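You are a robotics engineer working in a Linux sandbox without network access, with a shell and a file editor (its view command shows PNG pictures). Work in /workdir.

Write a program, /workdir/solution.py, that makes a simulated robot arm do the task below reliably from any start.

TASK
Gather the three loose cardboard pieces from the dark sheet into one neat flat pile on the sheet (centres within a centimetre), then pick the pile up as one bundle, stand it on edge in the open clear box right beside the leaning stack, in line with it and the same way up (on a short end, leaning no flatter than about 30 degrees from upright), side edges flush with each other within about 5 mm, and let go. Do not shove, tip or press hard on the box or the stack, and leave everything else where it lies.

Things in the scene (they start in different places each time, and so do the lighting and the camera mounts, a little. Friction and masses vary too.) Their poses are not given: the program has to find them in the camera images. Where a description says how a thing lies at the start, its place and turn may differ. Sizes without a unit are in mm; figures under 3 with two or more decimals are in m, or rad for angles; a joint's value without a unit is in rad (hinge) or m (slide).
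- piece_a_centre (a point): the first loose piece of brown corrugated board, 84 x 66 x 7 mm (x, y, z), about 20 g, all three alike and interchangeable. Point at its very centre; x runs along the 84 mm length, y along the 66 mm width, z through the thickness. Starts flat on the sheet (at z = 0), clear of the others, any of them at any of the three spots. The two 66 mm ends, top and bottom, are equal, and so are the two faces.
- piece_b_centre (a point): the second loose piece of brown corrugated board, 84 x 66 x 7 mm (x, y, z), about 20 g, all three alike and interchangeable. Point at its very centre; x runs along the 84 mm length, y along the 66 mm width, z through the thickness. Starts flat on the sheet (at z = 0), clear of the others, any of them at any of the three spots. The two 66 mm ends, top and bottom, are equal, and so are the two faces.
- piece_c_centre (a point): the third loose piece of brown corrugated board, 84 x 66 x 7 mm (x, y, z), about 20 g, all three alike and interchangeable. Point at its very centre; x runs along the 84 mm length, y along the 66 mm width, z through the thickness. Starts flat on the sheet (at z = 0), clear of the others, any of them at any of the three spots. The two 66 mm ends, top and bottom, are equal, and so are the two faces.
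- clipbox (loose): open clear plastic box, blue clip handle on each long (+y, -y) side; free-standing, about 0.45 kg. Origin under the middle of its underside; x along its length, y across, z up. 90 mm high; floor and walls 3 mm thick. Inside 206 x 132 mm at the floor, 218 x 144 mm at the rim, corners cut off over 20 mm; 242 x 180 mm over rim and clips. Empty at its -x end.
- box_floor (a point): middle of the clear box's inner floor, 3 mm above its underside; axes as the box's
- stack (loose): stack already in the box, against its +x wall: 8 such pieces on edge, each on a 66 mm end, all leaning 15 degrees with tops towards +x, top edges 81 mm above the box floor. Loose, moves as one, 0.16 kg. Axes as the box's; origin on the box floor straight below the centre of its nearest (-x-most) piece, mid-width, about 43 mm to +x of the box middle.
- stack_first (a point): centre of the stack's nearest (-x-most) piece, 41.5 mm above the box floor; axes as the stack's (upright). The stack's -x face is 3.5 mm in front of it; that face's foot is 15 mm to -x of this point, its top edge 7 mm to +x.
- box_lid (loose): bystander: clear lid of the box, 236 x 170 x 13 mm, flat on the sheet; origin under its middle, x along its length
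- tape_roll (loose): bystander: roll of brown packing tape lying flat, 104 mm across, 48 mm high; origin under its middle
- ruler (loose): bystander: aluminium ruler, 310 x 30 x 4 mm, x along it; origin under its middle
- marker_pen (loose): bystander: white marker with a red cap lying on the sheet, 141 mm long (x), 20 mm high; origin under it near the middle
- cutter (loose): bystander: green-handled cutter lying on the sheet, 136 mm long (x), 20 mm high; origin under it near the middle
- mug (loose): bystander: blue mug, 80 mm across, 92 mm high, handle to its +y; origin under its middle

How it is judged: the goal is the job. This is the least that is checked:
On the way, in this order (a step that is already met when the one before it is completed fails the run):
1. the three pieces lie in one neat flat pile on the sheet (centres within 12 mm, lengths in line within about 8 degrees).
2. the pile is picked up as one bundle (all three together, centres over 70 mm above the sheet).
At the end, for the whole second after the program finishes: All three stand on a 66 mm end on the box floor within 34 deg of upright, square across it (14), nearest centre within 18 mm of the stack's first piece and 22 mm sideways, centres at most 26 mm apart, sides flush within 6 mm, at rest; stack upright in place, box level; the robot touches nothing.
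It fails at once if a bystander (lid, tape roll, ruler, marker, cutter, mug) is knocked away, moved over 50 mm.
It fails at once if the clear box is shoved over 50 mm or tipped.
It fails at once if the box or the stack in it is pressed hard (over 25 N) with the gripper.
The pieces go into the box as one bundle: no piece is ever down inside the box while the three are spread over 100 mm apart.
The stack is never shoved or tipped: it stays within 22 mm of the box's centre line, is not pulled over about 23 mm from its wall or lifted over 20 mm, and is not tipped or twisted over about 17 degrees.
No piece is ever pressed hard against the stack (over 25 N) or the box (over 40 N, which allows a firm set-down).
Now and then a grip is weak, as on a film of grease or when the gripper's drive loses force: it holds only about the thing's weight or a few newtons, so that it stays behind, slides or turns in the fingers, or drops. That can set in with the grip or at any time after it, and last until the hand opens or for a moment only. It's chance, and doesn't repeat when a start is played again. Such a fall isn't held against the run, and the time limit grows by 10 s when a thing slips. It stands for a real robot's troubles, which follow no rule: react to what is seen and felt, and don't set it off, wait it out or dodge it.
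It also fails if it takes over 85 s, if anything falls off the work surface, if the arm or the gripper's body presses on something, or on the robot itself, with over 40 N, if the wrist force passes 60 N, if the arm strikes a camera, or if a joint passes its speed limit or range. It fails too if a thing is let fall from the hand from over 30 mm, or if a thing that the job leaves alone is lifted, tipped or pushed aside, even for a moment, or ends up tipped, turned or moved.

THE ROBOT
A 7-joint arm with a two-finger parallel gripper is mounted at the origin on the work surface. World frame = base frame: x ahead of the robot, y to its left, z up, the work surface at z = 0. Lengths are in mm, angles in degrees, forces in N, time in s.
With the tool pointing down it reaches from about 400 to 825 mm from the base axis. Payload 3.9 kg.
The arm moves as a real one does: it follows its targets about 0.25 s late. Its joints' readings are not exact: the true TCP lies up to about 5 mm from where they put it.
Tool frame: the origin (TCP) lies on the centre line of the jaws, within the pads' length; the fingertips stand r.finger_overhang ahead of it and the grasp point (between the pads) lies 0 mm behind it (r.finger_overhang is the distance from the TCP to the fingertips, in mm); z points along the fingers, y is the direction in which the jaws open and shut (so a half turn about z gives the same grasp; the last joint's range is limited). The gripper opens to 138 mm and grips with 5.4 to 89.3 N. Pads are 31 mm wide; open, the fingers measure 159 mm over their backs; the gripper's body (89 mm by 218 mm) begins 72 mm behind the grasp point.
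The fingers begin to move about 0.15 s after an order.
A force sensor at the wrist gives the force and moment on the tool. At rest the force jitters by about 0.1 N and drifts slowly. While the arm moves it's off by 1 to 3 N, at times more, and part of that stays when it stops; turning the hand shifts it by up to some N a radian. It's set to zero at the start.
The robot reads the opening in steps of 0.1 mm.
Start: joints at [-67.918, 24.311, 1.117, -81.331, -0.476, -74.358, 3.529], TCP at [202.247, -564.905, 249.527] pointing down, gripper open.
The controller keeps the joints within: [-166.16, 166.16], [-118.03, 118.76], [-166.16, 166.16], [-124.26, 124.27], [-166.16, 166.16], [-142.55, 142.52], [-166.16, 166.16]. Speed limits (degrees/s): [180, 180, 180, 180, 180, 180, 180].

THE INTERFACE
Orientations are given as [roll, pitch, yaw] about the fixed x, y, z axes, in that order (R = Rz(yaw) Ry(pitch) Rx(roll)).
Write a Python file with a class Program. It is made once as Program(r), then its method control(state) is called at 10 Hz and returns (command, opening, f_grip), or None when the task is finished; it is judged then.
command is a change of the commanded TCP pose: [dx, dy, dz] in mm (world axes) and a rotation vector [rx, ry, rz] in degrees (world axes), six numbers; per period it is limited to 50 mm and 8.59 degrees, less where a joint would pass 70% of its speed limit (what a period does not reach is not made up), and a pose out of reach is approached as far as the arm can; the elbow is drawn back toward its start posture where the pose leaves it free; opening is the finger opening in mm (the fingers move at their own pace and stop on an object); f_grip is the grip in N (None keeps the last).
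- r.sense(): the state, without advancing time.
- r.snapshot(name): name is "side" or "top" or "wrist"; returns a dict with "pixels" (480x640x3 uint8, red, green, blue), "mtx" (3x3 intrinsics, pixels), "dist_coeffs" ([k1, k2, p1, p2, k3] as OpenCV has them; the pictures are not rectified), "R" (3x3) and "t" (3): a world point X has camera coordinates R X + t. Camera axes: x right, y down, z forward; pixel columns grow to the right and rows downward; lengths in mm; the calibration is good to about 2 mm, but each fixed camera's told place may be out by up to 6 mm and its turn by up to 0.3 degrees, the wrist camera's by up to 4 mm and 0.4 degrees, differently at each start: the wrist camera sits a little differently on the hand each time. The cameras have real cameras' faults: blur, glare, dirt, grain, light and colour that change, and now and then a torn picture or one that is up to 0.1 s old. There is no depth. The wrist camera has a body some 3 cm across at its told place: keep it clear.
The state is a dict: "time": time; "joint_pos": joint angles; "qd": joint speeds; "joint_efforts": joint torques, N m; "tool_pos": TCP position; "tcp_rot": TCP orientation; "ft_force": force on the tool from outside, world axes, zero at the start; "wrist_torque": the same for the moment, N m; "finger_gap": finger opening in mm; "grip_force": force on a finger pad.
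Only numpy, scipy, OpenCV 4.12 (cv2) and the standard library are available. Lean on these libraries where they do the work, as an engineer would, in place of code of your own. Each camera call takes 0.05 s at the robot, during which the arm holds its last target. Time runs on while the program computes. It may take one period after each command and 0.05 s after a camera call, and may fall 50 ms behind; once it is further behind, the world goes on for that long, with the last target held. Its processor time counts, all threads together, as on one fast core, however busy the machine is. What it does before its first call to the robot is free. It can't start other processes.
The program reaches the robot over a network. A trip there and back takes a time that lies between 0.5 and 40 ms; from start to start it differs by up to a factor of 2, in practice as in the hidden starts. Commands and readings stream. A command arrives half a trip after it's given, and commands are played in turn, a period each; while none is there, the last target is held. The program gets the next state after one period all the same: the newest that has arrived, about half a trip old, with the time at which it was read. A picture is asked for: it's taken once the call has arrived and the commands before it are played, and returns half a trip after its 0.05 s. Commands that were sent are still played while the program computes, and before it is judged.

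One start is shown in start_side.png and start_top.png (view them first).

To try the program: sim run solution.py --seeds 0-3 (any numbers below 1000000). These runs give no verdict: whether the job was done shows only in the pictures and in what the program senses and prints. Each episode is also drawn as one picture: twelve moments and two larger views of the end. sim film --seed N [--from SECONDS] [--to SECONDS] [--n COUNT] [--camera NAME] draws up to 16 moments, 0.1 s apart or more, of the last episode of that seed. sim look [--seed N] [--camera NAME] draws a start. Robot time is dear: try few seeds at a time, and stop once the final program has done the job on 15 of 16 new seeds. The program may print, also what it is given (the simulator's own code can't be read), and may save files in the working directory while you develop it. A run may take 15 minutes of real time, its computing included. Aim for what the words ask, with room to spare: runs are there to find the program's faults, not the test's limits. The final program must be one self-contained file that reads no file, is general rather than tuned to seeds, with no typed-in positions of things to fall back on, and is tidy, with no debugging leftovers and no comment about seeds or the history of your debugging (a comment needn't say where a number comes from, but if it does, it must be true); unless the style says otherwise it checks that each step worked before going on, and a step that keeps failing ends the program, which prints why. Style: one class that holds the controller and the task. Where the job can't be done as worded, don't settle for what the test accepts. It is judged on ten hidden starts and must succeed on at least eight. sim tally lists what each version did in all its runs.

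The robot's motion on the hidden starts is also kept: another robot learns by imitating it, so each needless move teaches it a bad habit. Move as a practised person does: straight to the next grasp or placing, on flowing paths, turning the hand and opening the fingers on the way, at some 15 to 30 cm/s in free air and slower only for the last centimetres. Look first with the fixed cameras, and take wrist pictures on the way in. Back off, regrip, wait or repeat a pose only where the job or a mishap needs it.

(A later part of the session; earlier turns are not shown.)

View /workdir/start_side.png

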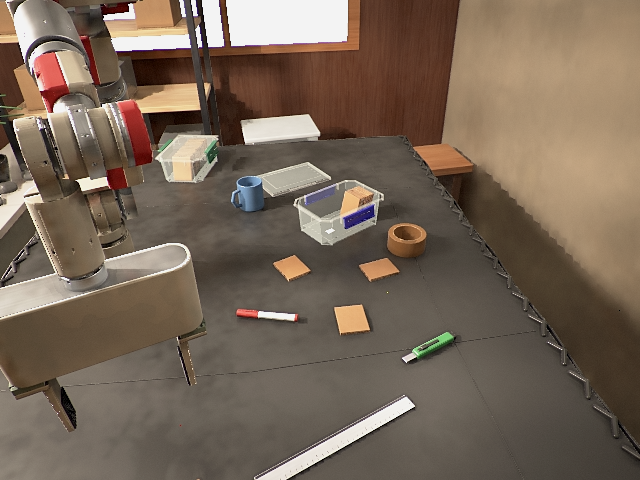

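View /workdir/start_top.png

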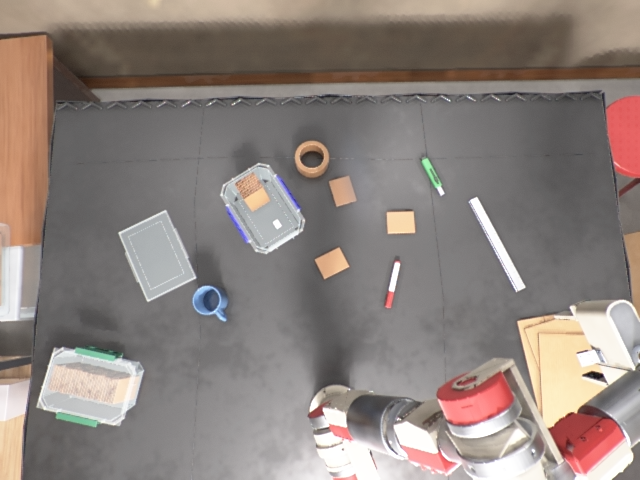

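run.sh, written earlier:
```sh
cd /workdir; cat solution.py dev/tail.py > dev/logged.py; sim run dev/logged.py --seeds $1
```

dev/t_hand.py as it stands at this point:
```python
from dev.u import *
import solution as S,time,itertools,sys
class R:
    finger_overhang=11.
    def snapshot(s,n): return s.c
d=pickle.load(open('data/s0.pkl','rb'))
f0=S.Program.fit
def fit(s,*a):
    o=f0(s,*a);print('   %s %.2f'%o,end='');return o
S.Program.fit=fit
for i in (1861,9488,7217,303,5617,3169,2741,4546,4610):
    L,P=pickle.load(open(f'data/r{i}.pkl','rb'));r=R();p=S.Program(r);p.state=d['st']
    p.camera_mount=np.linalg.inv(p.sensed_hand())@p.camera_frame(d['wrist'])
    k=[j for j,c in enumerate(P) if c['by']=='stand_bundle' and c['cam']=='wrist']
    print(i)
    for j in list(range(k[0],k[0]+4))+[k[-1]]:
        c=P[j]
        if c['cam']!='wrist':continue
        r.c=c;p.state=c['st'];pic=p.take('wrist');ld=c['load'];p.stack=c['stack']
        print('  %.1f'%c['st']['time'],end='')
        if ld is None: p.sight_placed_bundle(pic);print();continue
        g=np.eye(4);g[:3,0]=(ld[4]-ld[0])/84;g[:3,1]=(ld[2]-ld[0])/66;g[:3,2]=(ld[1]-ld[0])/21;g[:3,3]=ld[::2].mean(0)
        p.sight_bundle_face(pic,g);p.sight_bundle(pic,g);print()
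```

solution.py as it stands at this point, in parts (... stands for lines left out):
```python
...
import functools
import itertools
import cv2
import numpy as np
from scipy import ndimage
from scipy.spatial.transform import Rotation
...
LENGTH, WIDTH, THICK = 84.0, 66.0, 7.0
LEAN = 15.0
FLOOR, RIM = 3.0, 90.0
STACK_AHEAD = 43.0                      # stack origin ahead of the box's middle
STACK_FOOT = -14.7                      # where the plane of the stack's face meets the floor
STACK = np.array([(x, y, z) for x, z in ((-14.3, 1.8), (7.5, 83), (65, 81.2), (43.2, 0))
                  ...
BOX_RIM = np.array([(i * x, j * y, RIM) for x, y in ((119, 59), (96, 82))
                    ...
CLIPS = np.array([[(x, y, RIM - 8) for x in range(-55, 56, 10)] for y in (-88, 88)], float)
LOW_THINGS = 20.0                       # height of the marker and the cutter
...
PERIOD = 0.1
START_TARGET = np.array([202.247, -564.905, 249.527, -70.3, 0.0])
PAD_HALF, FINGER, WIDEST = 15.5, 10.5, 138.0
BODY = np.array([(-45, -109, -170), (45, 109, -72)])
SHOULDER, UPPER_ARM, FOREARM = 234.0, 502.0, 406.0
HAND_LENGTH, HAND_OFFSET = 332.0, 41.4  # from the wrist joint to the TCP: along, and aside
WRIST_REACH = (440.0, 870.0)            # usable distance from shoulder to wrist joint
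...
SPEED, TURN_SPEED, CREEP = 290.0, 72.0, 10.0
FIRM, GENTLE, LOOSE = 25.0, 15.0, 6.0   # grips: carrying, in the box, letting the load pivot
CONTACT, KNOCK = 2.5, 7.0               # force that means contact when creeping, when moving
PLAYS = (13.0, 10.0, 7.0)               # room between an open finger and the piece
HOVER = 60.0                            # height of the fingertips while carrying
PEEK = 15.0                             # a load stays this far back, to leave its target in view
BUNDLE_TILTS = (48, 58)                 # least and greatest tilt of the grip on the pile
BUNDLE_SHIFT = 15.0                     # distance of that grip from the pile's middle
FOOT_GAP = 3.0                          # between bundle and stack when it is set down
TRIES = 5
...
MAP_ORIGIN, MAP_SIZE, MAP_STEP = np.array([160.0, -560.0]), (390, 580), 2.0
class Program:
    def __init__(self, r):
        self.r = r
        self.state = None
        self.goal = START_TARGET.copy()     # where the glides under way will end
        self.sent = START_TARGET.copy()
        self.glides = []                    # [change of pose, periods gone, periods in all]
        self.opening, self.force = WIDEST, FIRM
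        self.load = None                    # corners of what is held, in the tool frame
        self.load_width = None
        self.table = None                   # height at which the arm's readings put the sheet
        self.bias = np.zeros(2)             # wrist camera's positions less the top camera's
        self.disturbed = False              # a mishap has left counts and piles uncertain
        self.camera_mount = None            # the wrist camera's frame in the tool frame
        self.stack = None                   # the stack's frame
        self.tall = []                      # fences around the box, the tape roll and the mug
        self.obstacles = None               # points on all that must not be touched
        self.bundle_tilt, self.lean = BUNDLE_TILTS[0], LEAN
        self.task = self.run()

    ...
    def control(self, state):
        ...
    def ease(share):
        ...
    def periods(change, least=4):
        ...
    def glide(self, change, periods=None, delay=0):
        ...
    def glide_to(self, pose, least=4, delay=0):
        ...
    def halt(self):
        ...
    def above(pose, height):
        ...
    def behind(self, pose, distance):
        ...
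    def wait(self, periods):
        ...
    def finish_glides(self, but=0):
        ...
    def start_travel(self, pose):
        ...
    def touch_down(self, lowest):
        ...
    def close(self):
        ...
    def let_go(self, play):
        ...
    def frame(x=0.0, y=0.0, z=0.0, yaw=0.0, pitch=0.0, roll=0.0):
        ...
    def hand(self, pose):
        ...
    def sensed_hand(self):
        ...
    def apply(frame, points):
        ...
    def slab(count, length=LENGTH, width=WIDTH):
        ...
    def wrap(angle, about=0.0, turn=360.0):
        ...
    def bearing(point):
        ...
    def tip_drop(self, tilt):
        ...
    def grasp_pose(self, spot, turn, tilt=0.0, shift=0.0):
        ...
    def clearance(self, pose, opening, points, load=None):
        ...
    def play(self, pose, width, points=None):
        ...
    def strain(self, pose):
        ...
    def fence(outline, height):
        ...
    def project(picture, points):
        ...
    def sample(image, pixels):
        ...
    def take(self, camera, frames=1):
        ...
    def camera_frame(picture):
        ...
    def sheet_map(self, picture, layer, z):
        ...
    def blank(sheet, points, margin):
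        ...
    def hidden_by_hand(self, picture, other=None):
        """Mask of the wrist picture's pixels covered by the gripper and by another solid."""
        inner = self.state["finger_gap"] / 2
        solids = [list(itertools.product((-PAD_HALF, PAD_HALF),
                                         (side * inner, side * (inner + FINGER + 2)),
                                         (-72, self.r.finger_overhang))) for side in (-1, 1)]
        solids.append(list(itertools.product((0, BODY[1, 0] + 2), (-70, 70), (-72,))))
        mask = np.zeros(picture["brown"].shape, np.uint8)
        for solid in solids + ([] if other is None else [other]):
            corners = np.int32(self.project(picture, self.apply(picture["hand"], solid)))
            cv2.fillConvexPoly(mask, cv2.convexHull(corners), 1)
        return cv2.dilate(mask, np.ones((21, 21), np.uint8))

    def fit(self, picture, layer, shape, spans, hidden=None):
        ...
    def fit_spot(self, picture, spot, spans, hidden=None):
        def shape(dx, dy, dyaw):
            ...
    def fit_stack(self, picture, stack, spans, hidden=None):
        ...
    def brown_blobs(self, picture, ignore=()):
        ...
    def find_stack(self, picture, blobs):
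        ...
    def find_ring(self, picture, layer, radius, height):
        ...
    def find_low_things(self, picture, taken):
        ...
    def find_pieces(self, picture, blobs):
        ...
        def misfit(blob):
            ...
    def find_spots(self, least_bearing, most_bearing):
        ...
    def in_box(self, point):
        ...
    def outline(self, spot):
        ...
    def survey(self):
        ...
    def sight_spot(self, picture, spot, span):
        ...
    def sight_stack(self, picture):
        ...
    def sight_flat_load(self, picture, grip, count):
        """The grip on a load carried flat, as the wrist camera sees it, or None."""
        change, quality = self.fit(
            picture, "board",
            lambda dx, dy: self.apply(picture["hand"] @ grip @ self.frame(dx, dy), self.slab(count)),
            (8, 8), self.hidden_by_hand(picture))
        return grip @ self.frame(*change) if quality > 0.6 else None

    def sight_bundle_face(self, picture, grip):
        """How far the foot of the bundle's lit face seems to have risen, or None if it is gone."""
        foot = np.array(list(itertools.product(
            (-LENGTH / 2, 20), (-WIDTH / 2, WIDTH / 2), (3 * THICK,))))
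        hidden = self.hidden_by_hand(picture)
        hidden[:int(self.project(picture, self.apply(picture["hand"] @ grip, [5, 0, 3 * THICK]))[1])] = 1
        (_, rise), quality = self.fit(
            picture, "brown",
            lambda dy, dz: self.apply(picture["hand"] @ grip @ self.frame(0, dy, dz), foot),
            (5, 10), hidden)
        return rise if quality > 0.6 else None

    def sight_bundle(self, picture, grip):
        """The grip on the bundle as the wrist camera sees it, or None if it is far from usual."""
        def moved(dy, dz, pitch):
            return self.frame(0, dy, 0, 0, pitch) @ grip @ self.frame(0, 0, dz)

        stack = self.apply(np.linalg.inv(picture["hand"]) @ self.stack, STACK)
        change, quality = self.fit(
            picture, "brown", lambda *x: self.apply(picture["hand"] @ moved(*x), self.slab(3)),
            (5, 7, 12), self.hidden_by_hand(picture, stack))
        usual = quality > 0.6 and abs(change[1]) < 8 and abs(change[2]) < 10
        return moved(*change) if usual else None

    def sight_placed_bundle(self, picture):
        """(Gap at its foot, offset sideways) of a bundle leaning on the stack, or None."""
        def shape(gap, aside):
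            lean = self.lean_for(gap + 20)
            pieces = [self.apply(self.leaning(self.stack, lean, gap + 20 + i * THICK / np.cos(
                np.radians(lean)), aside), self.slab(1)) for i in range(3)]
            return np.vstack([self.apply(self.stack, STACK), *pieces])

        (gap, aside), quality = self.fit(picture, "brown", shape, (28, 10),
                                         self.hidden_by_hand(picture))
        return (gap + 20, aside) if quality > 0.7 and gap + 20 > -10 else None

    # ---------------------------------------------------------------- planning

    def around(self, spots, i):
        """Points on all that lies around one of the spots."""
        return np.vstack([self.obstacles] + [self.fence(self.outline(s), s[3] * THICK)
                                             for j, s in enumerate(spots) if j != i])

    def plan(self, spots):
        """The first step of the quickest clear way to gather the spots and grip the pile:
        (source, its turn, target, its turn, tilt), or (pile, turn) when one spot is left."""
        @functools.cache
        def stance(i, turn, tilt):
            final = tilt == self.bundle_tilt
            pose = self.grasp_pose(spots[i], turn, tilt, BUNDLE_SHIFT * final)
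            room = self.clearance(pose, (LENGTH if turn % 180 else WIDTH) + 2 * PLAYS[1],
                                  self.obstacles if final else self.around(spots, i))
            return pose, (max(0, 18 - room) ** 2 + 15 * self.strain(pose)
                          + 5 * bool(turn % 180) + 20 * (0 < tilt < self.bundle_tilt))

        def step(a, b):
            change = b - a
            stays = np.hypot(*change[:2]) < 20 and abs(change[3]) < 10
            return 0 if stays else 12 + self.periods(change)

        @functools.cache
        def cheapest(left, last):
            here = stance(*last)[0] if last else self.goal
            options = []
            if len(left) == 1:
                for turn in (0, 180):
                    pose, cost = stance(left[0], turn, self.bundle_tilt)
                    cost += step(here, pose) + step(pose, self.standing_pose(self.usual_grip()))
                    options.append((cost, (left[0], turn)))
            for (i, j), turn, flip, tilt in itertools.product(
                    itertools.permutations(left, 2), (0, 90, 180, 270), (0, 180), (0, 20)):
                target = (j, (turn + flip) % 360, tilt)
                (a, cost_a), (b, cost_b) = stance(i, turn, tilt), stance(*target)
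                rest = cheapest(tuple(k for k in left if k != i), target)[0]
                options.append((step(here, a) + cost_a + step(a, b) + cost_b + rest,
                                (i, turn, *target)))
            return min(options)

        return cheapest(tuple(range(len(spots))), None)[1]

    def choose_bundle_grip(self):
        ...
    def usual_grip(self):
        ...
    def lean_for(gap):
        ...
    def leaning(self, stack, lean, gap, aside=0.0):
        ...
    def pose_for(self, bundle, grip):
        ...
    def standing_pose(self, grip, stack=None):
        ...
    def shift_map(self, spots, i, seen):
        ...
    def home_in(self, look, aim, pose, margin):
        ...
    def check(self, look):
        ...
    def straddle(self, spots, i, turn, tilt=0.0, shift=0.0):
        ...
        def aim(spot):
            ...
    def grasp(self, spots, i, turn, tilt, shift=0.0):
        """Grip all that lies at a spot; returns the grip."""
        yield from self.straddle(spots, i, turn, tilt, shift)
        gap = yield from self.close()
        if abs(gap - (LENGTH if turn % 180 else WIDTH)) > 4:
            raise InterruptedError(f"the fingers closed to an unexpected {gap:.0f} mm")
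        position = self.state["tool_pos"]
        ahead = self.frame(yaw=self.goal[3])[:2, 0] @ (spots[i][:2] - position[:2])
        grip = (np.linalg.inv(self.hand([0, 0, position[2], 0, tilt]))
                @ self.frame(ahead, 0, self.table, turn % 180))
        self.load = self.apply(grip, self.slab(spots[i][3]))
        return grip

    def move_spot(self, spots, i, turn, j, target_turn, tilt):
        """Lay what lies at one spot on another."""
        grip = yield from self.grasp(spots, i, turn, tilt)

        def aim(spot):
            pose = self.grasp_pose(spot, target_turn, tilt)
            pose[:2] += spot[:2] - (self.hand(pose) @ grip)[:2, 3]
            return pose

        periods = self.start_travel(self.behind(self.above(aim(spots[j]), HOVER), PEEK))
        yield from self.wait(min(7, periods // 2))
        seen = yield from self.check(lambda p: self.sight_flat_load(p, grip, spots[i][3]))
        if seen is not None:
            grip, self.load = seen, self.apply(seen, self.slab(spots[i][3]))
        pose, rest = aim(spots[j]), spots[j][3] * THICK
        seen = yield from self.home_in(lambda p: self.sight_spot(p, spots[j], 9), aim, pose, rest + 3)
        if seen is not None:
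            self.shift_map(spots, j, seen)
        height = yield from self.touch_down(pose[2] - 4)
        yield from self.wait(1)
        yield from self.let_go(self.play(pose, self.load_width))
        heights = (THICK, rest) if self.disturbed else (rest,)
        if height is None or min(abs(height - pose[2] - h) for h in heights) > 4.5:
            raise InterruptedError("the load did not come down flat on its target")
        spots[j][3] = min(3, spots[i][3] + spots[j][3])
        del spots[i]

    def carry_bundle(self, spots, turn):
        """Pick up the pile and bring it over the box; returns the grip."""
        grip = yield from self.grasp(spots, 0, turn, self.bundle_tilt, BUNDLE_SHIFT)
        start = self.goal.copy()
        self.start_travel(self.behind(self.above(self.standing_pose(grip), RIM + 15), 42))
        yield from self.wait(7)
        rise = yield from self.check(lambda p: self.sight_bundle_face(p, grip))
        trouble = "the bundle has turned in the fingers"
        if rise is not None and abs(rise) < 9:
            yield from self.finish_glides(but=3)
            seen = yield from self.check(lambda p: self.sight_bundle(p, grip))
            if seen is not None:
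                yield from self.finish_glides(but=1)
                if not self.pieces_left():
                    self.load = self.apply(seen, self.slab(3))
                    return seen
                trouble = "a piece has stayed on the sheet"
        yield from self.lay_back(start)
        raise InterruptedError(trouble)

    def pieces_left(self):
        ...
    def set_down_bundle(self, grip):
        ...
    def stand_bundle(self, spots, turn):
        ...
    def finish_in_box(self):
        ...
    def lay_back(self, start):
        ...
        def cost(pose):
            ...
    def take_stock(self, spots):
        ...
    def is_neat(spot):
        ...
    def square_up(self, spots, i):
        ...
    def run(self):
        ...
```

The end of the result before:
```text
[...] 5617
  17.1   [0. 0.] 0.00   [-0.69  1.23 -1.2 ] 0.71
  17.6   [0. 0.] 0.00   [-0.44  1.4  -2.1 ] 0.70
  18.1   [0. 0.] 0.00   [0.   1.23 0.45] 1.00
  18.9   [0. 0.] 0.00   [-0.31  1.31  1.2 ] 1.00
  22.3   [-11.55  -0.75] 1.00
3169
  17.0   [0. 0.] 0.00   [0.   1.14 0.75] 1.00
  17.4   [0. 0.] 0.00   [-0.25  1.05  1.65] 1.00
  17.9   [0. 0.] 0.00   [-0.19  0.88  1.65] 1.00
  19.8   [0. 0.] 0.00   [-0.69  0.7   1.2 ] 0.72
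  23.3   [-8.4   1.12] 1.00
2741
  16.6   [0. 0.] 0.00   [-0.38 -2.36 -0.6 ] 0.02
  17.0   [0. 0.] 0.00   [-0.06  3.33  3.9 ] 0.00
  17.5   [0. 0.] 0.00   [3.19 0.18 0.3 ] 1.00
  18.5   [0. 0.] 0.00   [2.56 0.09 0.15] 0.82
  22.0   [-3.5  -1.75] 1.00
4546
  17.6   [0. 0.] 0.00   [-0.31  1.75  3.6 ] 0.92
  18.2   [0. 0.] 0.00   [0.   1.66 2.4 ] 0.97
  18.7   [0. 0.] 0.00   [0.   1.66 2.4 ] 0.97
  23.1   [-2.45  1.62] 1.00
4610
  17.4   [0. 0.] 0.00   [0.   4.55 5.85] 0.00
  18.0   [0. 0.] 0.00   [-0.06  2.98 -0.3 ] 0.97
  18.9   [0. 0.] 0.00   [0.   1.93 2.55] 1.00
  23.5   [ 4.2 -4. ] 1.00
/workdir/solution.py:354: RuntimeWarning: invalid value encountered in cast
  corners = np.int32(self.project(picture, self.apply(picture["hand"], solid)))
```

```bash
cd /workdir; python3 - <<'E'
s=open('solution.py').read()
def rep(a,b):
    global s
    assert s.count(a)>=1,a
    s=s.replace(a,b)
rep('''        solids.append(list(itertools.product((0, BODY[1, 0] + 2), (-70, 70), (-72,))))
        mask = np.zeros(picture["brown"].shape, np.uint8)
''','''        mask = np.zeros(picture["brown"].shape, np.uint8)
        mask[-40:] = 1                      # the gripper's body may reach into the picture
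''')
rep('''            corners = np.int32(self.project(picture, self.apply(picture["hand"], solid)))
            cv2.fillConvexPoly(mask, cv2.convexHull(corners), 1)
''','''            rays = self.apply(np.linalg.inv(self.camera_mount), solid)
            if (rays[:, 2] > np.abs(rays[:, :2]).max(1) / 2).all():
                corners = np.int32(self.project(picture, self.apply(picture["hand"], solid)))
                cv2.fillConvexPoly(mask, cv2.convexHull(corners), 1)
''')
open('solution.py','w').write(s)
E
OMP_NUM_THREADS=1 python3 -m dev.t_hand
```

```text
1861
  17.1   [ -0.25 -12.12] 0.08   [-6.25 -4.99 19.2 ] 0.74
  17.6   [-1.62  4.12] 1.00   [ 2.    3.76 -2.7 ] 0.99
  18.1   [-1.75  6.5 ] 0.51   [ 1.62  3.94 -2.85] 1.00
  19.2   [-1.5   2.25] 1.00   [1.62 3.24 0.75] 1.00
  22.8   [-14.7   -1.88] 1.00
9488
  17.9   [0.  3.5] 0.62   [ 0.75  2.71 -2.85] 0.82
  18.4   [-3.75  3.38] 0.74   [ 1.38  2.19 -2.55] 0.90
  18.9   [-0.38  1.  ] 0.98   [1.06 1.57 0.45] 1.00
  19.9   [0.25 2.62] 1.00   [ 0.75  2.01 -0.3 ] 1.00
  23.3   [-14.     1.62] 1.00
7217
  17.4   [-1.31  0.  ] 1.00   [ 1.94  0.18 -1.95] 0.99
  17.9   [-1.94  1.25] 1.00   [ 1.69  0.   -2.25] 1.00
  18.4   [-2.88  1.25] 1.00   [ 1.81  0.   -2.1 ] 1.00
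  19.6   [-1.62 -0.25] 1.00   [ 2.25 -0.44 -0.75] 1.00
  22.6   [-18.55  -0.88] 1.00
303
  18.0   [-1.06  1.25] 1.00   [-0.19  2.27  1.8 ] 0.80
  18.5   [-0.88  2.5 ] 1.00   [ 2.06 11.11  7.05] 1.00
  18.9   [ -0.75 -10.  ] 0.32   [ 1.38 -2.1  -8.1 ] 0.44
  20.5   [-1.62  2.5 ] 1.00   [ 1.62  2.62 -1.5 ] 1.00
  24.0   [-15.75  -1.  ] 1.00
5617
  17.1   [-0.62  2.5 ] 1.00   [-0.62  1.31 -2.7 ] 0.81
  17.6   [-0.88  3.75] 1.00   [-0.38  2.19 -3.75] 0.83
  18.1   [0.5  2.38] 1.00   [-0.19  2.01 -1.2 ] 1.00
  18.9   [0.19 1.62] 1.00   [-0.31  1.66  0.3 ] 1.00
  22.3   [-15.75  -1.25] 1.00
3169
  17.0   [1.25 2.12] 1.00   [-0.06  1.66 -1.2 ] 1.00
  17.4   [  1.06 -10.62] 0.92   [ 0.   -1.75  8.25] 1.00
  17.9   [-0.25  2.5 ] 1.00   [-0.06  2.19  0.  ] 1.00
  19.8   [0.38 3.38] 0.77   [-0.88  3.67  2.1 ] 0.88
  23.3   [-15.75   1.38] 1.00
2741
  16.6   [-1.62  1.  ] 0.67   [2.81 5.25 4.2 ] 0.70
  17.0   [-2.    1.88] 0.88   [0.38 5.69 3.3 ] 0.83
  17.5   [-5.12  2.5 ] 0.65   [ 2.94  1.05 -1.8 ] 0.89
  18.5   [-1.31  3.38] 0.64   [ 2.62  0.44 -1.2 ] 0.89
  22.0   [-17.5   -2.38] 1.00
4546
  17.6   [-2.    3.38] 0.90   [-2.    3.33 -0.3 ] 0.94
  18.2   [0.44 4.62] 0.72   [-2.12  3.5  -1.05] 1.00
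  18.7   [1.5  3.75] 0.71   [-2.25  2.45  0.  ] 1.00
  23.1   [-16.8    1.62] 1.00
4610
  17.4   [-2.25  2.88] 1.00   [2.94 7.26 3.75] 0.52
  18.0   [-0.88  2.5 ] 1.00   [ 1.38  2.62 -1.2 ] 1.00
  18.9   [-0.5  4. ] 0.57   [ 0.81  2.62 -1.05] 0.99
  23.5   [-14.    -4.62] 0.99
```

```bash
cd /workdir; cat > dev/t2.py <<'E'
from dev.u import *
import solution as S
class R:
    finger_overhang=11.
    def snapshot(s,n): return s.c
d=pickle.load(open('data/s0.pkl','rb'));ims=[]
for i,t in ((1861,17.1),(1861,18.1),(303,18.5),(303,18.9),(3169,17.4),(2741,17.5),(4610,18.9),(9488,17.9)):
    L,P=pickle.load(open(f'data/r{i}.pkl','rb'));r=R();p=S.Program(r);p.state=d['st']
    p.camera_mount=np.linalg.inv(p.sensed_hand())@p.camera_frame(d['wrist'])
    c=min([c for c in P if c['cam']=='wrist'],key=lambda c:abs(c['st']['time']-t));r.c=c;p.state=c['st'];pic=p.take('wrist')
    im=c['pixels'][...,::-1].copy();h=p.hidden_by_hand(pic)
    for u in proj(c,p.apply(pic['hand'],c['load'])):cv2.circle(im,tuple(np.int32(u)),3,(0,255,0),-1)
    b=cv2.cvtColor(np.uint8(np.clip(pic['brown']*700+60,0,255)),8);b[h>0,0]=255
    ims+=[im[200:,100:500],b[200:,100:500]]
sheet(ims,4,'m.png')
E
python3 -m dev.t2
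```

View /workdir/m.png

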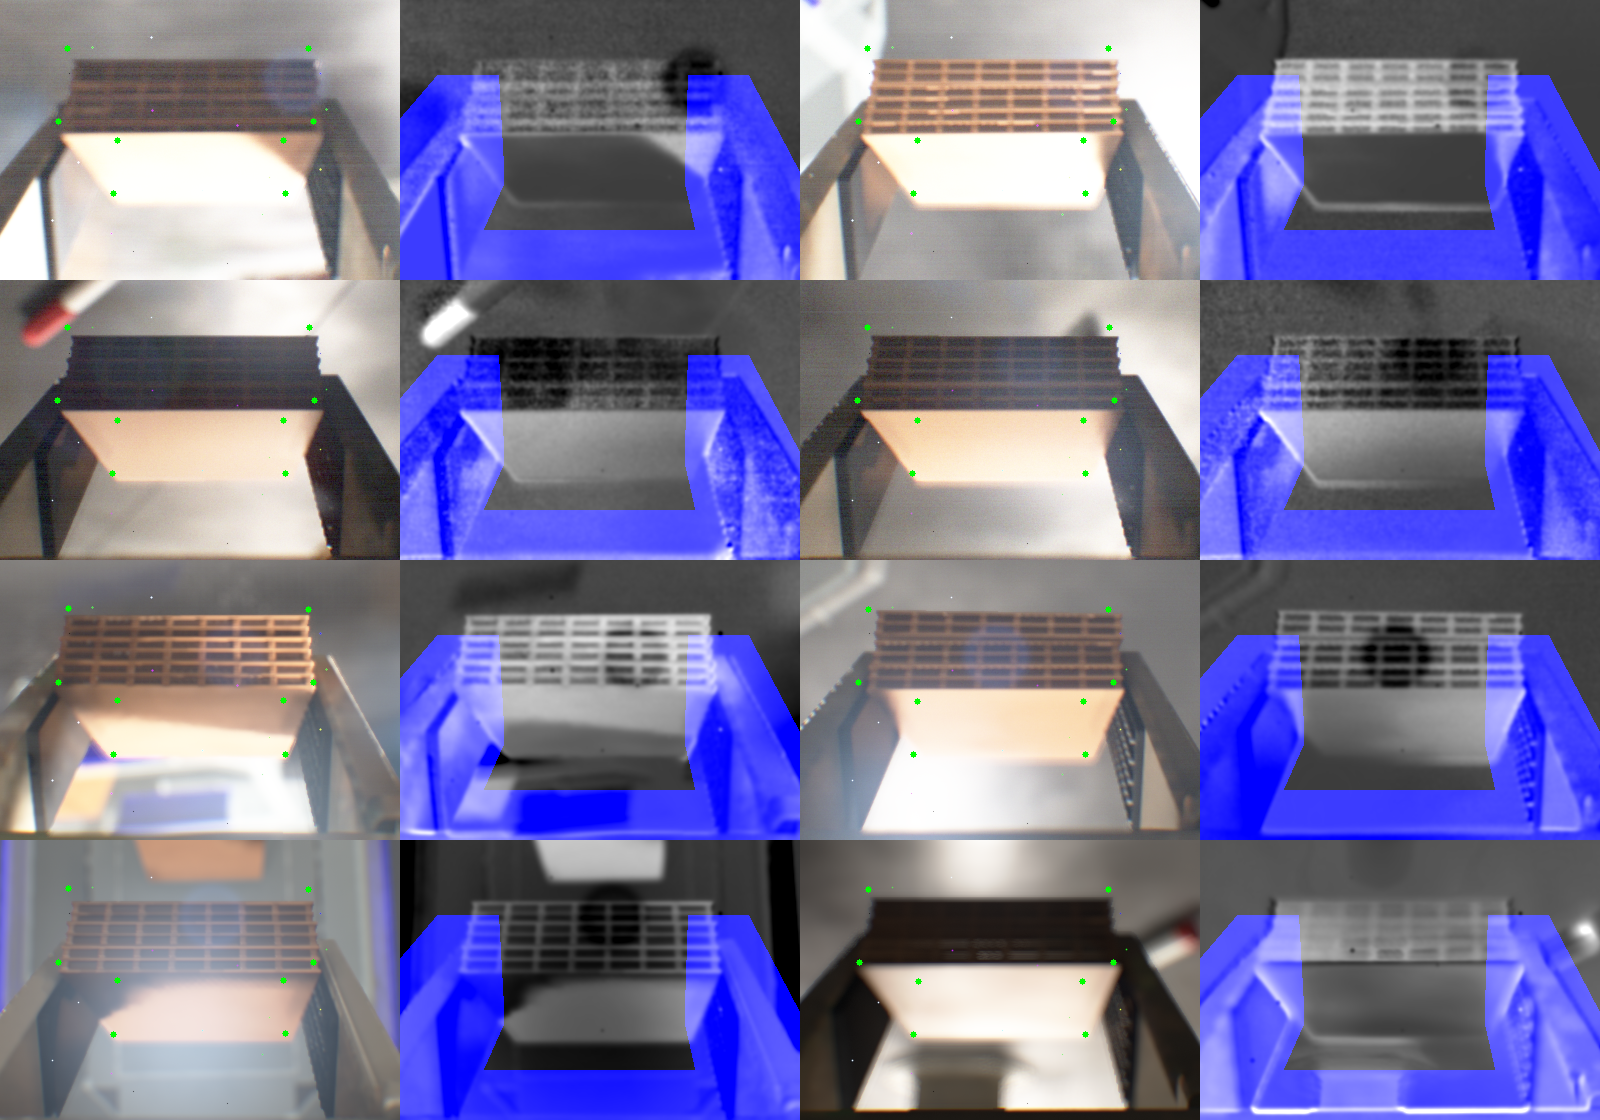

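```bash
cd /workdir; python3 - <<'E'
s=open('solution.py').read()
def rep(a,b):
    global s
    assert s.count(a)>=1,a
    s=s.replace(a,b)
def between(a,b,new):
    global s
    i=s.index(a);j=s.index(b,i) if b else len(s);s=s[:i]+new+s[j:]
between("    def sight_bundle_face","    def sight_placed_bundle",'''    def sight_bundle(self, picture, grip):
        """The grip on the bundle as the wrist camera sees it, or None if it is far from usual.

        Three of its edges run across the picture: both edges of its top end, and its foot."""
        def moved(lift, pitch):
            return self.frame(pitch=pitch) @ grip @ self.frame(z=lift)

        def pixels(*change):
            edges = [(LENGTH / 2, 0, 0), (LENGTH / 2, 0, 3 * THICK), (-LENGTH / 2, 0, 3 * THICK)]
            return self.project(picture, self.apply(picture["hand"] @ moved(*change), edges))

        column, rows = int(pixels(0, 0)[2, 0]), pixels(0, 0)[:, 1]
        strip = np.float32(picture["pixels"][:, column - 70:column + 70])
        strip = strip.reshape(len(strip), 7, -1, 3).mean(2)
        sharp = ndimage.gaussian_filter1d(strip, 1.5, axis=0, order=1)
        sharp -= ndimage.gaussian_filter1d(strip, 8, axis=0, order=1)
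        sharp = np.linalg.norm(np.median(sharp, 1), axis=1)
        broad = ndimage.uniform_filter1d(np.median(strip, 1), 12, axis=0)
        broad = np.linalg.norm(np.roll(broad, 6, 0) - np.roll(broad, -6, 0), axis=1)
        edge = np.sqrt(sharp * broad)
        found = np.array([int(row) - 30 + edge[int(row) - 30:int(row) + 31].argmax() for row in rows])
        slopes = np.c_[pixels(1, 0)[:, 1] - rows, pixels(0, 1)[:, 1] - rows]
        lift, pitch = np.linalg.solve(slopes[::2], (found - rows)[::2])
        print(found - rows, edge[found].round(1), round(lift, 1), round(pitch, 1), end="")
        return moved(lift, pitch)

''')
open('solution.py','w').write(s)
E
sed -i 's/p.sight_bundle_face(pic,g);//' dev/t_hand.py; OMP_NUM_THREADS=1 python3 -m dev.t_hand
```

```text
1861
  17.1[10.64 10.64 11.35] [ 33.1 102.2   7. ] 3.5 -0.8
  17.6[10.64 11.64  8.35] [ 26.7 111.9  36.1] 3.2 0.1
  18.1[13.64 10.64 15.35] [32.9 80.8 42.8] 4.6 -1.3
  19.2[ 13.64 -14.36   7.35] [43.6 20.5 18.8] 3.8 1.1
  22.8   [-14.7   -1.88] 1.00
9488
  17.9[8.09 1.42 4.8 ] [63.7 91.8 47.3] 2.3 0.5
  18.4[7.09 3.42 3.8 ] [127.5 109.2  49.8] 2.0 0.6
  18.9[10.09  2.42  2.8 ] [35.8 58.8 28.7] 2.6 1.6
  19.9[  9.09 -17.58   4.8 ] [39.2 15.2 30.2] 2.5 0.7
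  23.3   [-14.     1.62] 1.00
7217
  17.4[-1.09  0.87 -1.54] [21.8 34.4 19.6] -0.4 0.2
  17.9[ 2.91  2.87 -1.54] [29.3 39.8 56. ] 0.5 1.1
  18.4[ 2.91  2.87 -0.54] [31.4 33.8 29.2] 0.6 0.8
  19.6[  0.91 -24.13  -1.54] [36.  27.1 15.6] 0.0 0.7
  22.6   [-18.55  -0.88] 1.00
303
  18.0[9.72 7.51 4.75] [88.3 73.1  5.3] 2.6 0.9
  18.5[7.72 9.51 7.75] [84.7 88.7 13. ] 2.5 -0.4
  18.9[8.72 9.51 8.75] [63. 77. 20.] 2.8 -0.5
  20.5[8.72 8.51 8.75] [33.5 21.8 25.5] 2.8 -0.5
  24.0   [-15.75  -1.  ] 1.00
5617
  17.1[6.63 2.83 3.97] [33.6 73.5 33. ] 1.9 0.4
  17.6[6.63 2.83 4.97] [ 61.7 100.2  49.3] 2.0 0.1
  18.1[10.63  2.83  5.97] [32.9 63.  14.7] 3.0 0.8
  18.9[  6.63 -22.17   2.97] [38.5 15.5 15.7] 1.8 0.7
  22.3   [-15.75  -1.25] 1.00
3169
  17.0[10.02  4.1   5.06] [17.  34.5 46.2] 2.8 0.9
  17.4[ 6.02  3.1  16.06] [42.4 33.3 14.4] 2.9 -3.3
  17.9[27.02  4.1   5.06] [25.4 33.8 39.1] 6.6 4.9
  19.8[  9.02   7.1  -30.94] [22.3 23.  12.6] -1.0 11.1
  23.3   [-15.75   1.38] 1.00
2741
  16.6[2.91 5.95 3.94] [61.4 74.5  4.9] 1.0 -0.5
  17.0[2.91 6.95 3.94] [83.5 66.9  6.6] 1.0 -0.5
  17.5[ 2.91  6.95 -3.06] [33.2 73.8  5.6] 0.3 1.6
  18.5[  2.91 -18.05   3.94] [18.8 15.4 18.9] 1.0 -0.5
  22.0   [-17.5   -2.38] 1.00
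4546
  17.6[9.36 5.71 6.37] [32.1 51.4 38.6] 2.8 0.3
  18.2[ 10.36 -27.29   7.37] [42.  11.5 26.8] 3.1 0.3
  18.7[13.36  9.71  5.37] [22.  15.1 14.6] 3.6 1.6
  23.1   [-16.8    1.62] 1.00
4610
  17.4[10.95  8.09  6.1 ] [15.2 52.5 12.8] 3.1 0.8
  18.0[29.95  7.09  7.1 ] [18.  39.3  5.5] 7.5 5.0
  18.9[14.95 20.09  7.1 ] [14.6 14.3 17.4] 4.1 1.4
  23.5   [-14.    -4.62] 0.99
```

```bash
cd /workdir; python3 - <<'E'
s=open('solution.py').read()
def rep(a,b):
    global s
    assert s.count(a)>=1,a
    s=s.replace(a,b)
def between(a,b,new):
    global s
    i=s.index(a);j=s.index(b,i) if b else len(s);s=s[:i]+new+s[j:]
between("        found = np.array([int(row)","    def sight_placed_bundle",'''        lifts, pitches = np.mgrid[-4:8.1:0.25, -9:9.1:0.5].reshape(2, -1, 1)
        at = rows + lifts * (pixels(1, 0)[:, 1] - rows) + pitches * (pixels(0, 1)[:, 1] - rows)
        at = np.rint(at).astype(int).T
        found = np.array([edge[at[0]], ndimage.maximum_filter1d(edge, 15)[at[1]], edge[at[2]]])
        k = np.argmax(np.log(found + 2).sum(0) - (pitches[:, 0] / 7) ** 2)
        return moved(lifts[k, 0], pitches[k, 0]) if (found[:, k] > (7, 5, 3)).all() else None

''')
between("        rise = yield from self.check(","            yield from self.finish_glides(but=3)",'''        trouble = "the bundle has shifted in the fingers"
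        if (yield from self.check(lambda p: self.sight_bundle(p, grip))) is not None:
''')
rep("""        grip = (np.linalg.inv(self.hand([0, 0, position[2], 0, tilt]))
                @ self.frame(ahead, 0,""","""        grip = (np.linalg.inv(self.hand([0, 0, position[2], 0, tilt]))
                @ self.frame(ahead, -self.aside,""")
rep("""            grip, self.load = seen, self.apply(seen, self.slab(spots[i][3]))
""","""            grip, self.aside = seen, seen[1, 3]
            self.load = self.apply(grip, self.slab(spots[i][3]))
""")
rep("        self.disturbed = False","        self.aside = 0.0                    # tool y at which the wrist camera sees the jaws' middle\n        self.disturbed = False")
open('solution.py','w').write(s)
t=open('dev/tail.py').read()
t=t.replace("    def plan(s",'''    def sight_bundle(s,p,g):
        o=super().sight_bundle(p,g)
        if o is None: s.say('bundle None')
        else:
            d=np.linalg.inv(g)@o; s.say('bundle lift %.1f pitch %.1f'%(d[2,3],np.degrees(d[0,2])))
            v=s.apply(p['hand']@o,s.slab(3)); p['log']['fits'].append((v,v,np.zeros(1),1))
        return o
    def sight_placed_bundle(s,p):
        o=super().sight_placed_bundle(p); s.say('placed',o and np.array(o)); return o
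    def find_spots(s,*a):
        o=super().find_spots(*a); s.say('spots',*o); return o
    def plan(s''')
open('dev/tail.py','w').write(t)
E
sed -i 's/p.sight_bundle(pic,g);print()/o=p.sight_bundle(pic,g);D=None if o is None else np.linalg.inv(g)@o;print(None if o is None else np.array([D[2,3],np.degrees(D[0,2])]),end="")/' dev/t_hand.py; OMP_NUM_THREADS=1 python3 -m dev.t_hand; rm data/r*.pkl; bash dev/run.sh 4,11,13,16,26,30 | grep -v drawn
```

```text
1861
  17.1[ 3.25 -0.  ]  17.6[ 3.25 -0.  ]  18.1[4.98 1.  ]  19.2[ 3.52 -1.  ]  22.8   [-14.7   -1.88] 1.00
9488
  17.9[ 2.25 -0.  ]  18.4[ 1.88 -0.5 ]  18.9[ 1.88 -1.5 ]  19.9[ 2.13 -0.5 ]  23.3   [-14.     1.62] 1.00
7217
  17.4[-0.36 -0.5 ]  17.9[ 0.27 -1.  ]  18.4[ 0.64 -0.5 ]  19.6[-0.11 -0.5 ]  22.6   [-18.55  -0.88] 1.00
303
  18.0[ 2.53 -1.  ]  18.5[2.61 0.5 ]  18.9[2.86 0.5 ]  20.5[2.86 0.5 ]  24.0   [-15.75  -1.  ] 1.00
5617
  17.1[ 1.88 -0.5 ]  17.6[ 2. -0.]  18.1[ 2.63 -0.5 ]  18.9[ 1.63 -0.5 ]  22.3   [-15.75  -1.25] 1.00
3169
  17.0[ 2.63 -0.5 ]  17.4[3.48 3.  ]  17.9[ 2.38 -0.5 ]  19.8[ 2.26 -1.  ]  23.3   [-15.75   1.38] 1.00
2741
  16.6[1.12 0.5 ]  17.0[1.12 0.5 ]  17.5[-0.1 -1.5]  18.5[1.12 0.5 ]  22.0   [-17.5   -2.38] 1.00
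4546
  17.6[ 2.62 -0.5 ]  18.2[ 3.25 -0.  ]  18.7[ 3.12 -1.5 ]  23.1   [-16.8    1.62] 1.00
4610
  17.4[ 3.13 -0.5 ]  18.0[ 3.13 -0.5 ]  18.9[ 3.38 -0.5 ]  23.5   [-14.    -4.62] 0.99
seed 4: ran (46.06 s, 0.11 s of it while the program computed)
  peaks (forces smoothed over 0.04 s; joint_speed as a share of its limit): {'wrist_N': 22.4, 'joint_speed': 0.34}
  printed:
    ID 5877
    0.0 plan (2, 180, 0, 180, 0) [ 650.  -252.6  178.6    1.    84.    66. ] [ 511.8 -172.9   52.6    1.    84.    66. ] [ 362.8 -317.3  104.     1.    84.    66. ]
    3.9 touch 11.4 table None err [ 0.1 -0.1]
    9.8 touch 18.8 table 0.4 err [-0.4 -2.4]
    10.2 plan (0, 180, 1, 0, 0) [ 658.5 -250.   178.4    2.    84.    66. ] [ 520.3 -170.3   52.6    1.    84.    66. ]
    11.2 touch 11.8 table 0.4 err [ 1.3 -0.4]
    14.9 touch 18.6 table 0.8 err [-1.7  0.4]
    15.3 plan (0, 0) [ 520.8 -171.5   54.     3.    84.    66. ]
    18.3 touch 18.5 table 0.8 err [-0.5 -1.7]
    19.5 bundle None
    19.6 bundle None
    23.2 touch 18.6 table -0.3 err [0.1 0.2]
    Mishap: the bundle has shifted in the fingers.
    25.3 spots [ 523.9 -172.1   53.1    3.    94.    77.6]
    28.0 touch 11.6 table -0.3 err [0.1 0.1]
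    32.6 touch 11.5 table 0.6 err [ 0.1 -0. ]
    33.4 plan (0, 0) [ 523.9 -172.1   53.1    3.    84.    66. ]
    37.5 touch 18.5 table 0.5 err [-1.4 -0.2]
    38.7 bundle lift -0.6 pitch -0.5
    40.2 bundle lift 0.2 pitch -0.0
    43.5 touch 57.3 table -0.3 err [1.1 0.3]
    44.7 placed [2.5 0.2]
    The bundle stands beside the stack.
seed 11: ran (36.68 s, 0.12 s of it while the program computed)
  peaks (forces smoothed over 0.04 s; joint_speed as a share of its limit): {'wrist_N': 14.17, 'joint_speed': 0.39}
  printed:
    ID 4593
    0.0 plan (1, 180, 0, 180, 0) [ 414.  -288.8  179.2    1.    84.    66. ] [ 533.6 -252.6  100.3    1.    84.    66. ] [ 384.7 -154.4   21.8    1.    84.    66. ]
    4.6 touch 11.6 table None err [ 0.1 -0.1]
    9.1 touch 18.5 table 0.6 err [0.2 0. ]
    9.5 plan (0, 180, 1, 0, 20) [ 419.8 -288.3  179.9    2.    84.    66. ] [ 390.5 -153.9   21.8    1.    84.    66. ]
    11.4 touch 15.5 table 0.6 err [-1.2 -1.1]
    14.2 touch 28.4 table -0.1 err [-3.5 -1.1]
    Mishap: the load did not come down flat on its target.
    16.8 spots [773.6 171.7  18.4   1.  124.  117. ] [ 388.2 -166.2   21.8    1.    96.2   75.8] [ 461.6 -484.4  178.8    1.   192.2   27.3]
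    22.5 touch 12.0 table -0.1 err [0.1 0. ]
    28.9 touch 12.0 table 1.0 err [-1.2  5.5]
    Mishap: the heap has not closed up into a pile.
    35.2 spots [768.9 186.2  26.6   1.  126.1 110. ] [ 391.3 -165.3   21.     1.    94.6   77.8] [ 405.6 -482.6  178.8    1.   304.3   29.8] [ 185.2 -248.5  114.3    1.   194.    83.5]
    Giving up: the pieces seem to lie in 4 places on the sheet
seed 13: ran (40.02 s, 0.12 s of it while the program computed)
  peaks (forces smoothed over 0.04 s; joint_speed as a share of its limit): {'wrist_N': 17.61, 'joint_speed': 0.34}
  printed:
    ID 1901
    0.0 plan (1, 90, 2, 270, 20) [ 422.2 -158.3   88.3    1.    84.    66. ] [614.7 -32.4 158.4   1.   84.   66. ] [418.6  85.6  24.4   1.   84.   66. ]
    5.9 touch 15.6 table None err [ 0.1 -0.1]
    9.8 touch 22.3 table 0.0 err [-2.3 -0.1]
    10.2 plan (1, 270, 0, 270, 20) [ 414.3 -158.1   88.3    1.    84.    66. ] [410.7  85.8  24.6   2.   84.   66. ]
    11.9 touch 15.3 table 0.0 err [-0.1  0.4]
    15.9 touch 22.4 table -0.4 err [ 0.1 -0.2]
    16.3 plan (0, 180) [ 416.9 -163.5   88.8    3.    84.    66. ]
    20.3 touch 18.1 table -0.4 err [ 0.1 -0.1]
    Mishap: the load has left the fingers.
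    22.9 spots [ 413.3 -160.6   90.     3.    94.    72. ]
    26.4 touch 11.5 table -0.8 err [-0.   0.1]
    27.2 plan (0, 180) [ 413.3 -160.6   90.     3.    84.    66. ]
    31.4 touch 18.2 table 0.5 err [ 0.1 -0.1]
    32.5 bundle lift 2.6 pitch -0.5
    34.7 bundle lift 3.0 pitch -1.0
    37.5 touch 61.2 table -0.7 err [0.1 0.4]
    38.7 placed [2.5 0.4]
    The bundle stands beside the stack.
seed 16: ran (28.8 s, 0.11 s of it while the program computed)
  peaks (forces smoothed over 0.04 s; joint_speed as a share of its limit): {'wrist_N': 16.12, 'joint_speed': 0.35}
  printed:
    ID 8959
    0.0 plan (2, 90, 1, 270, 0) [555.6 -88.   57.    1.   84.   66. ] [443.3 -15.9  16.    1.   84.   66. ] [ 348.3 -380.5  165.7    1.    84.    66. ]
    3.8 touch 11.4 table None err [ 0.2 -0. ]
    8.5 touch 18.4 table 0.4 err [0. 0.]
    8.9 plan (1, 270, 0, 270, 0) [559.1 -77.2  57.    1.   84.   66. ] [446.8  -5.1  16.3   2.   84.   66. ]
    10.0 touch 11.4 table 0.4 err [ 0.1 -0.1]
    13.8 touch 18.6 table 0.4 err [0.1 0.1]
    14.2 plan (0, 180) [556.9 -77.8  57.8   3.   84.   66. ]
    18.5 touch 18.5 table 0.4 err [ 0.3 -0.2]
    19.7 bundle lift 2.5 pitch 1.0
    22.7 bundle lift -0.1 pitch -3.5
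    26.2 touch None table -0.5 err [0. 0.]
    27.4 placed [ 6.3 -1.2]
    The bundle stands beside the stack.
seed 26: ran (29.49 s, 0.12 s of it while the program computed)
  peaks (forces smoothed over 0.04 s; joint_speed as a share of its limit): {'wrist_N': 12.51, 'joint_speed': 0.33}
  printed:
    ID 8805
    0.0 plan (2, 90, 0, 90, 0) [ 482.4 -258.3  129.8    1.    84.    66. ] [617.2 -86.5 103.6   1.   84.   66. ] [484.8 -35.7 167.5   1.   84.   66. ]
    5.6 touch 11.6 table None err [ 0. -0.]
    9.7 touch 18.5 table 0.6 err [1.  0.8]
    10.1 plan (1, 180, 0, 180, 0) [ 496.7 -255.7  129.8    2.    84.    66. ] [631.4 -83.9 103.6   1.   84.   66. ]
    13.3 touch 11.7 table 0.6 err [ 0.3 -0. ]
    17.3 touch 25.6 table 0.7 err [0.  0.1]
    17.7 plan (0, 180) [ 491.9 -253.8  129.6    3.    84.    66. ]
    20.5 touch 18.4 table 0.7 err [-0.2  0.9]
    21.7 bundle lift 3.8 pitch -0.0
    23.3 bundle lift 4.4 pitch 0.5
    26.9 touch None table -0.5 err [0.9 0.4]
    28.1 placed [ 2.5 -0.4]
    The bundle stands beside the stack.
seed 30: ran (29.21 s, 0.11 s of it while the program computed)
  peaks (forces smoothed over 0.04 s; joint_speed as a share of its limit): {'wrist_N': 14.77, 'joint_speed': 0.4}
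  printed:
    ID 7459
    0.0 plan (2, 270, 0, 270, 0) [ 630.6 -178.9   54.     1.    84.    66. ] [ 509.  -266.5   11.7    1.    84.    66. ] [430.6  -9.4  97.9   1.   84.   66. ]
    5.5 touch 11.5 table None err [-0.8 -0. ]
    10.0 touch 18.6 table 0.5 err [0.2 0. ]
    10.4 plan (1, 0, 0, 0, 0) [ 635.1 -174.    54.4    2.    84.    66. ] [ 513.5 -261.6   11.7    1.    84.    66. ]
    13.8 touch 11.7 table 0.5 err [-1.4 -0.2]
    18.0 touch 25.7 table 0.7 err [0.7 1.6]
    18.4 plan (0, 0) [ 637.1 -178.6   54.2    3.    84.    66. ]
    21.2 touch 18.9 table 0.7 err [-0.8 -0.5]
    22.4 bundle lift 1.5 pitch -1.0
    23.6 bundle lift 2.1 pitch -0.5
    26.6 touch 59.3 table 0.0 err [1.4 0.7]
    27.9 placed [0.8 0.4]
    The bundle stands beside the stack.
6 run
```

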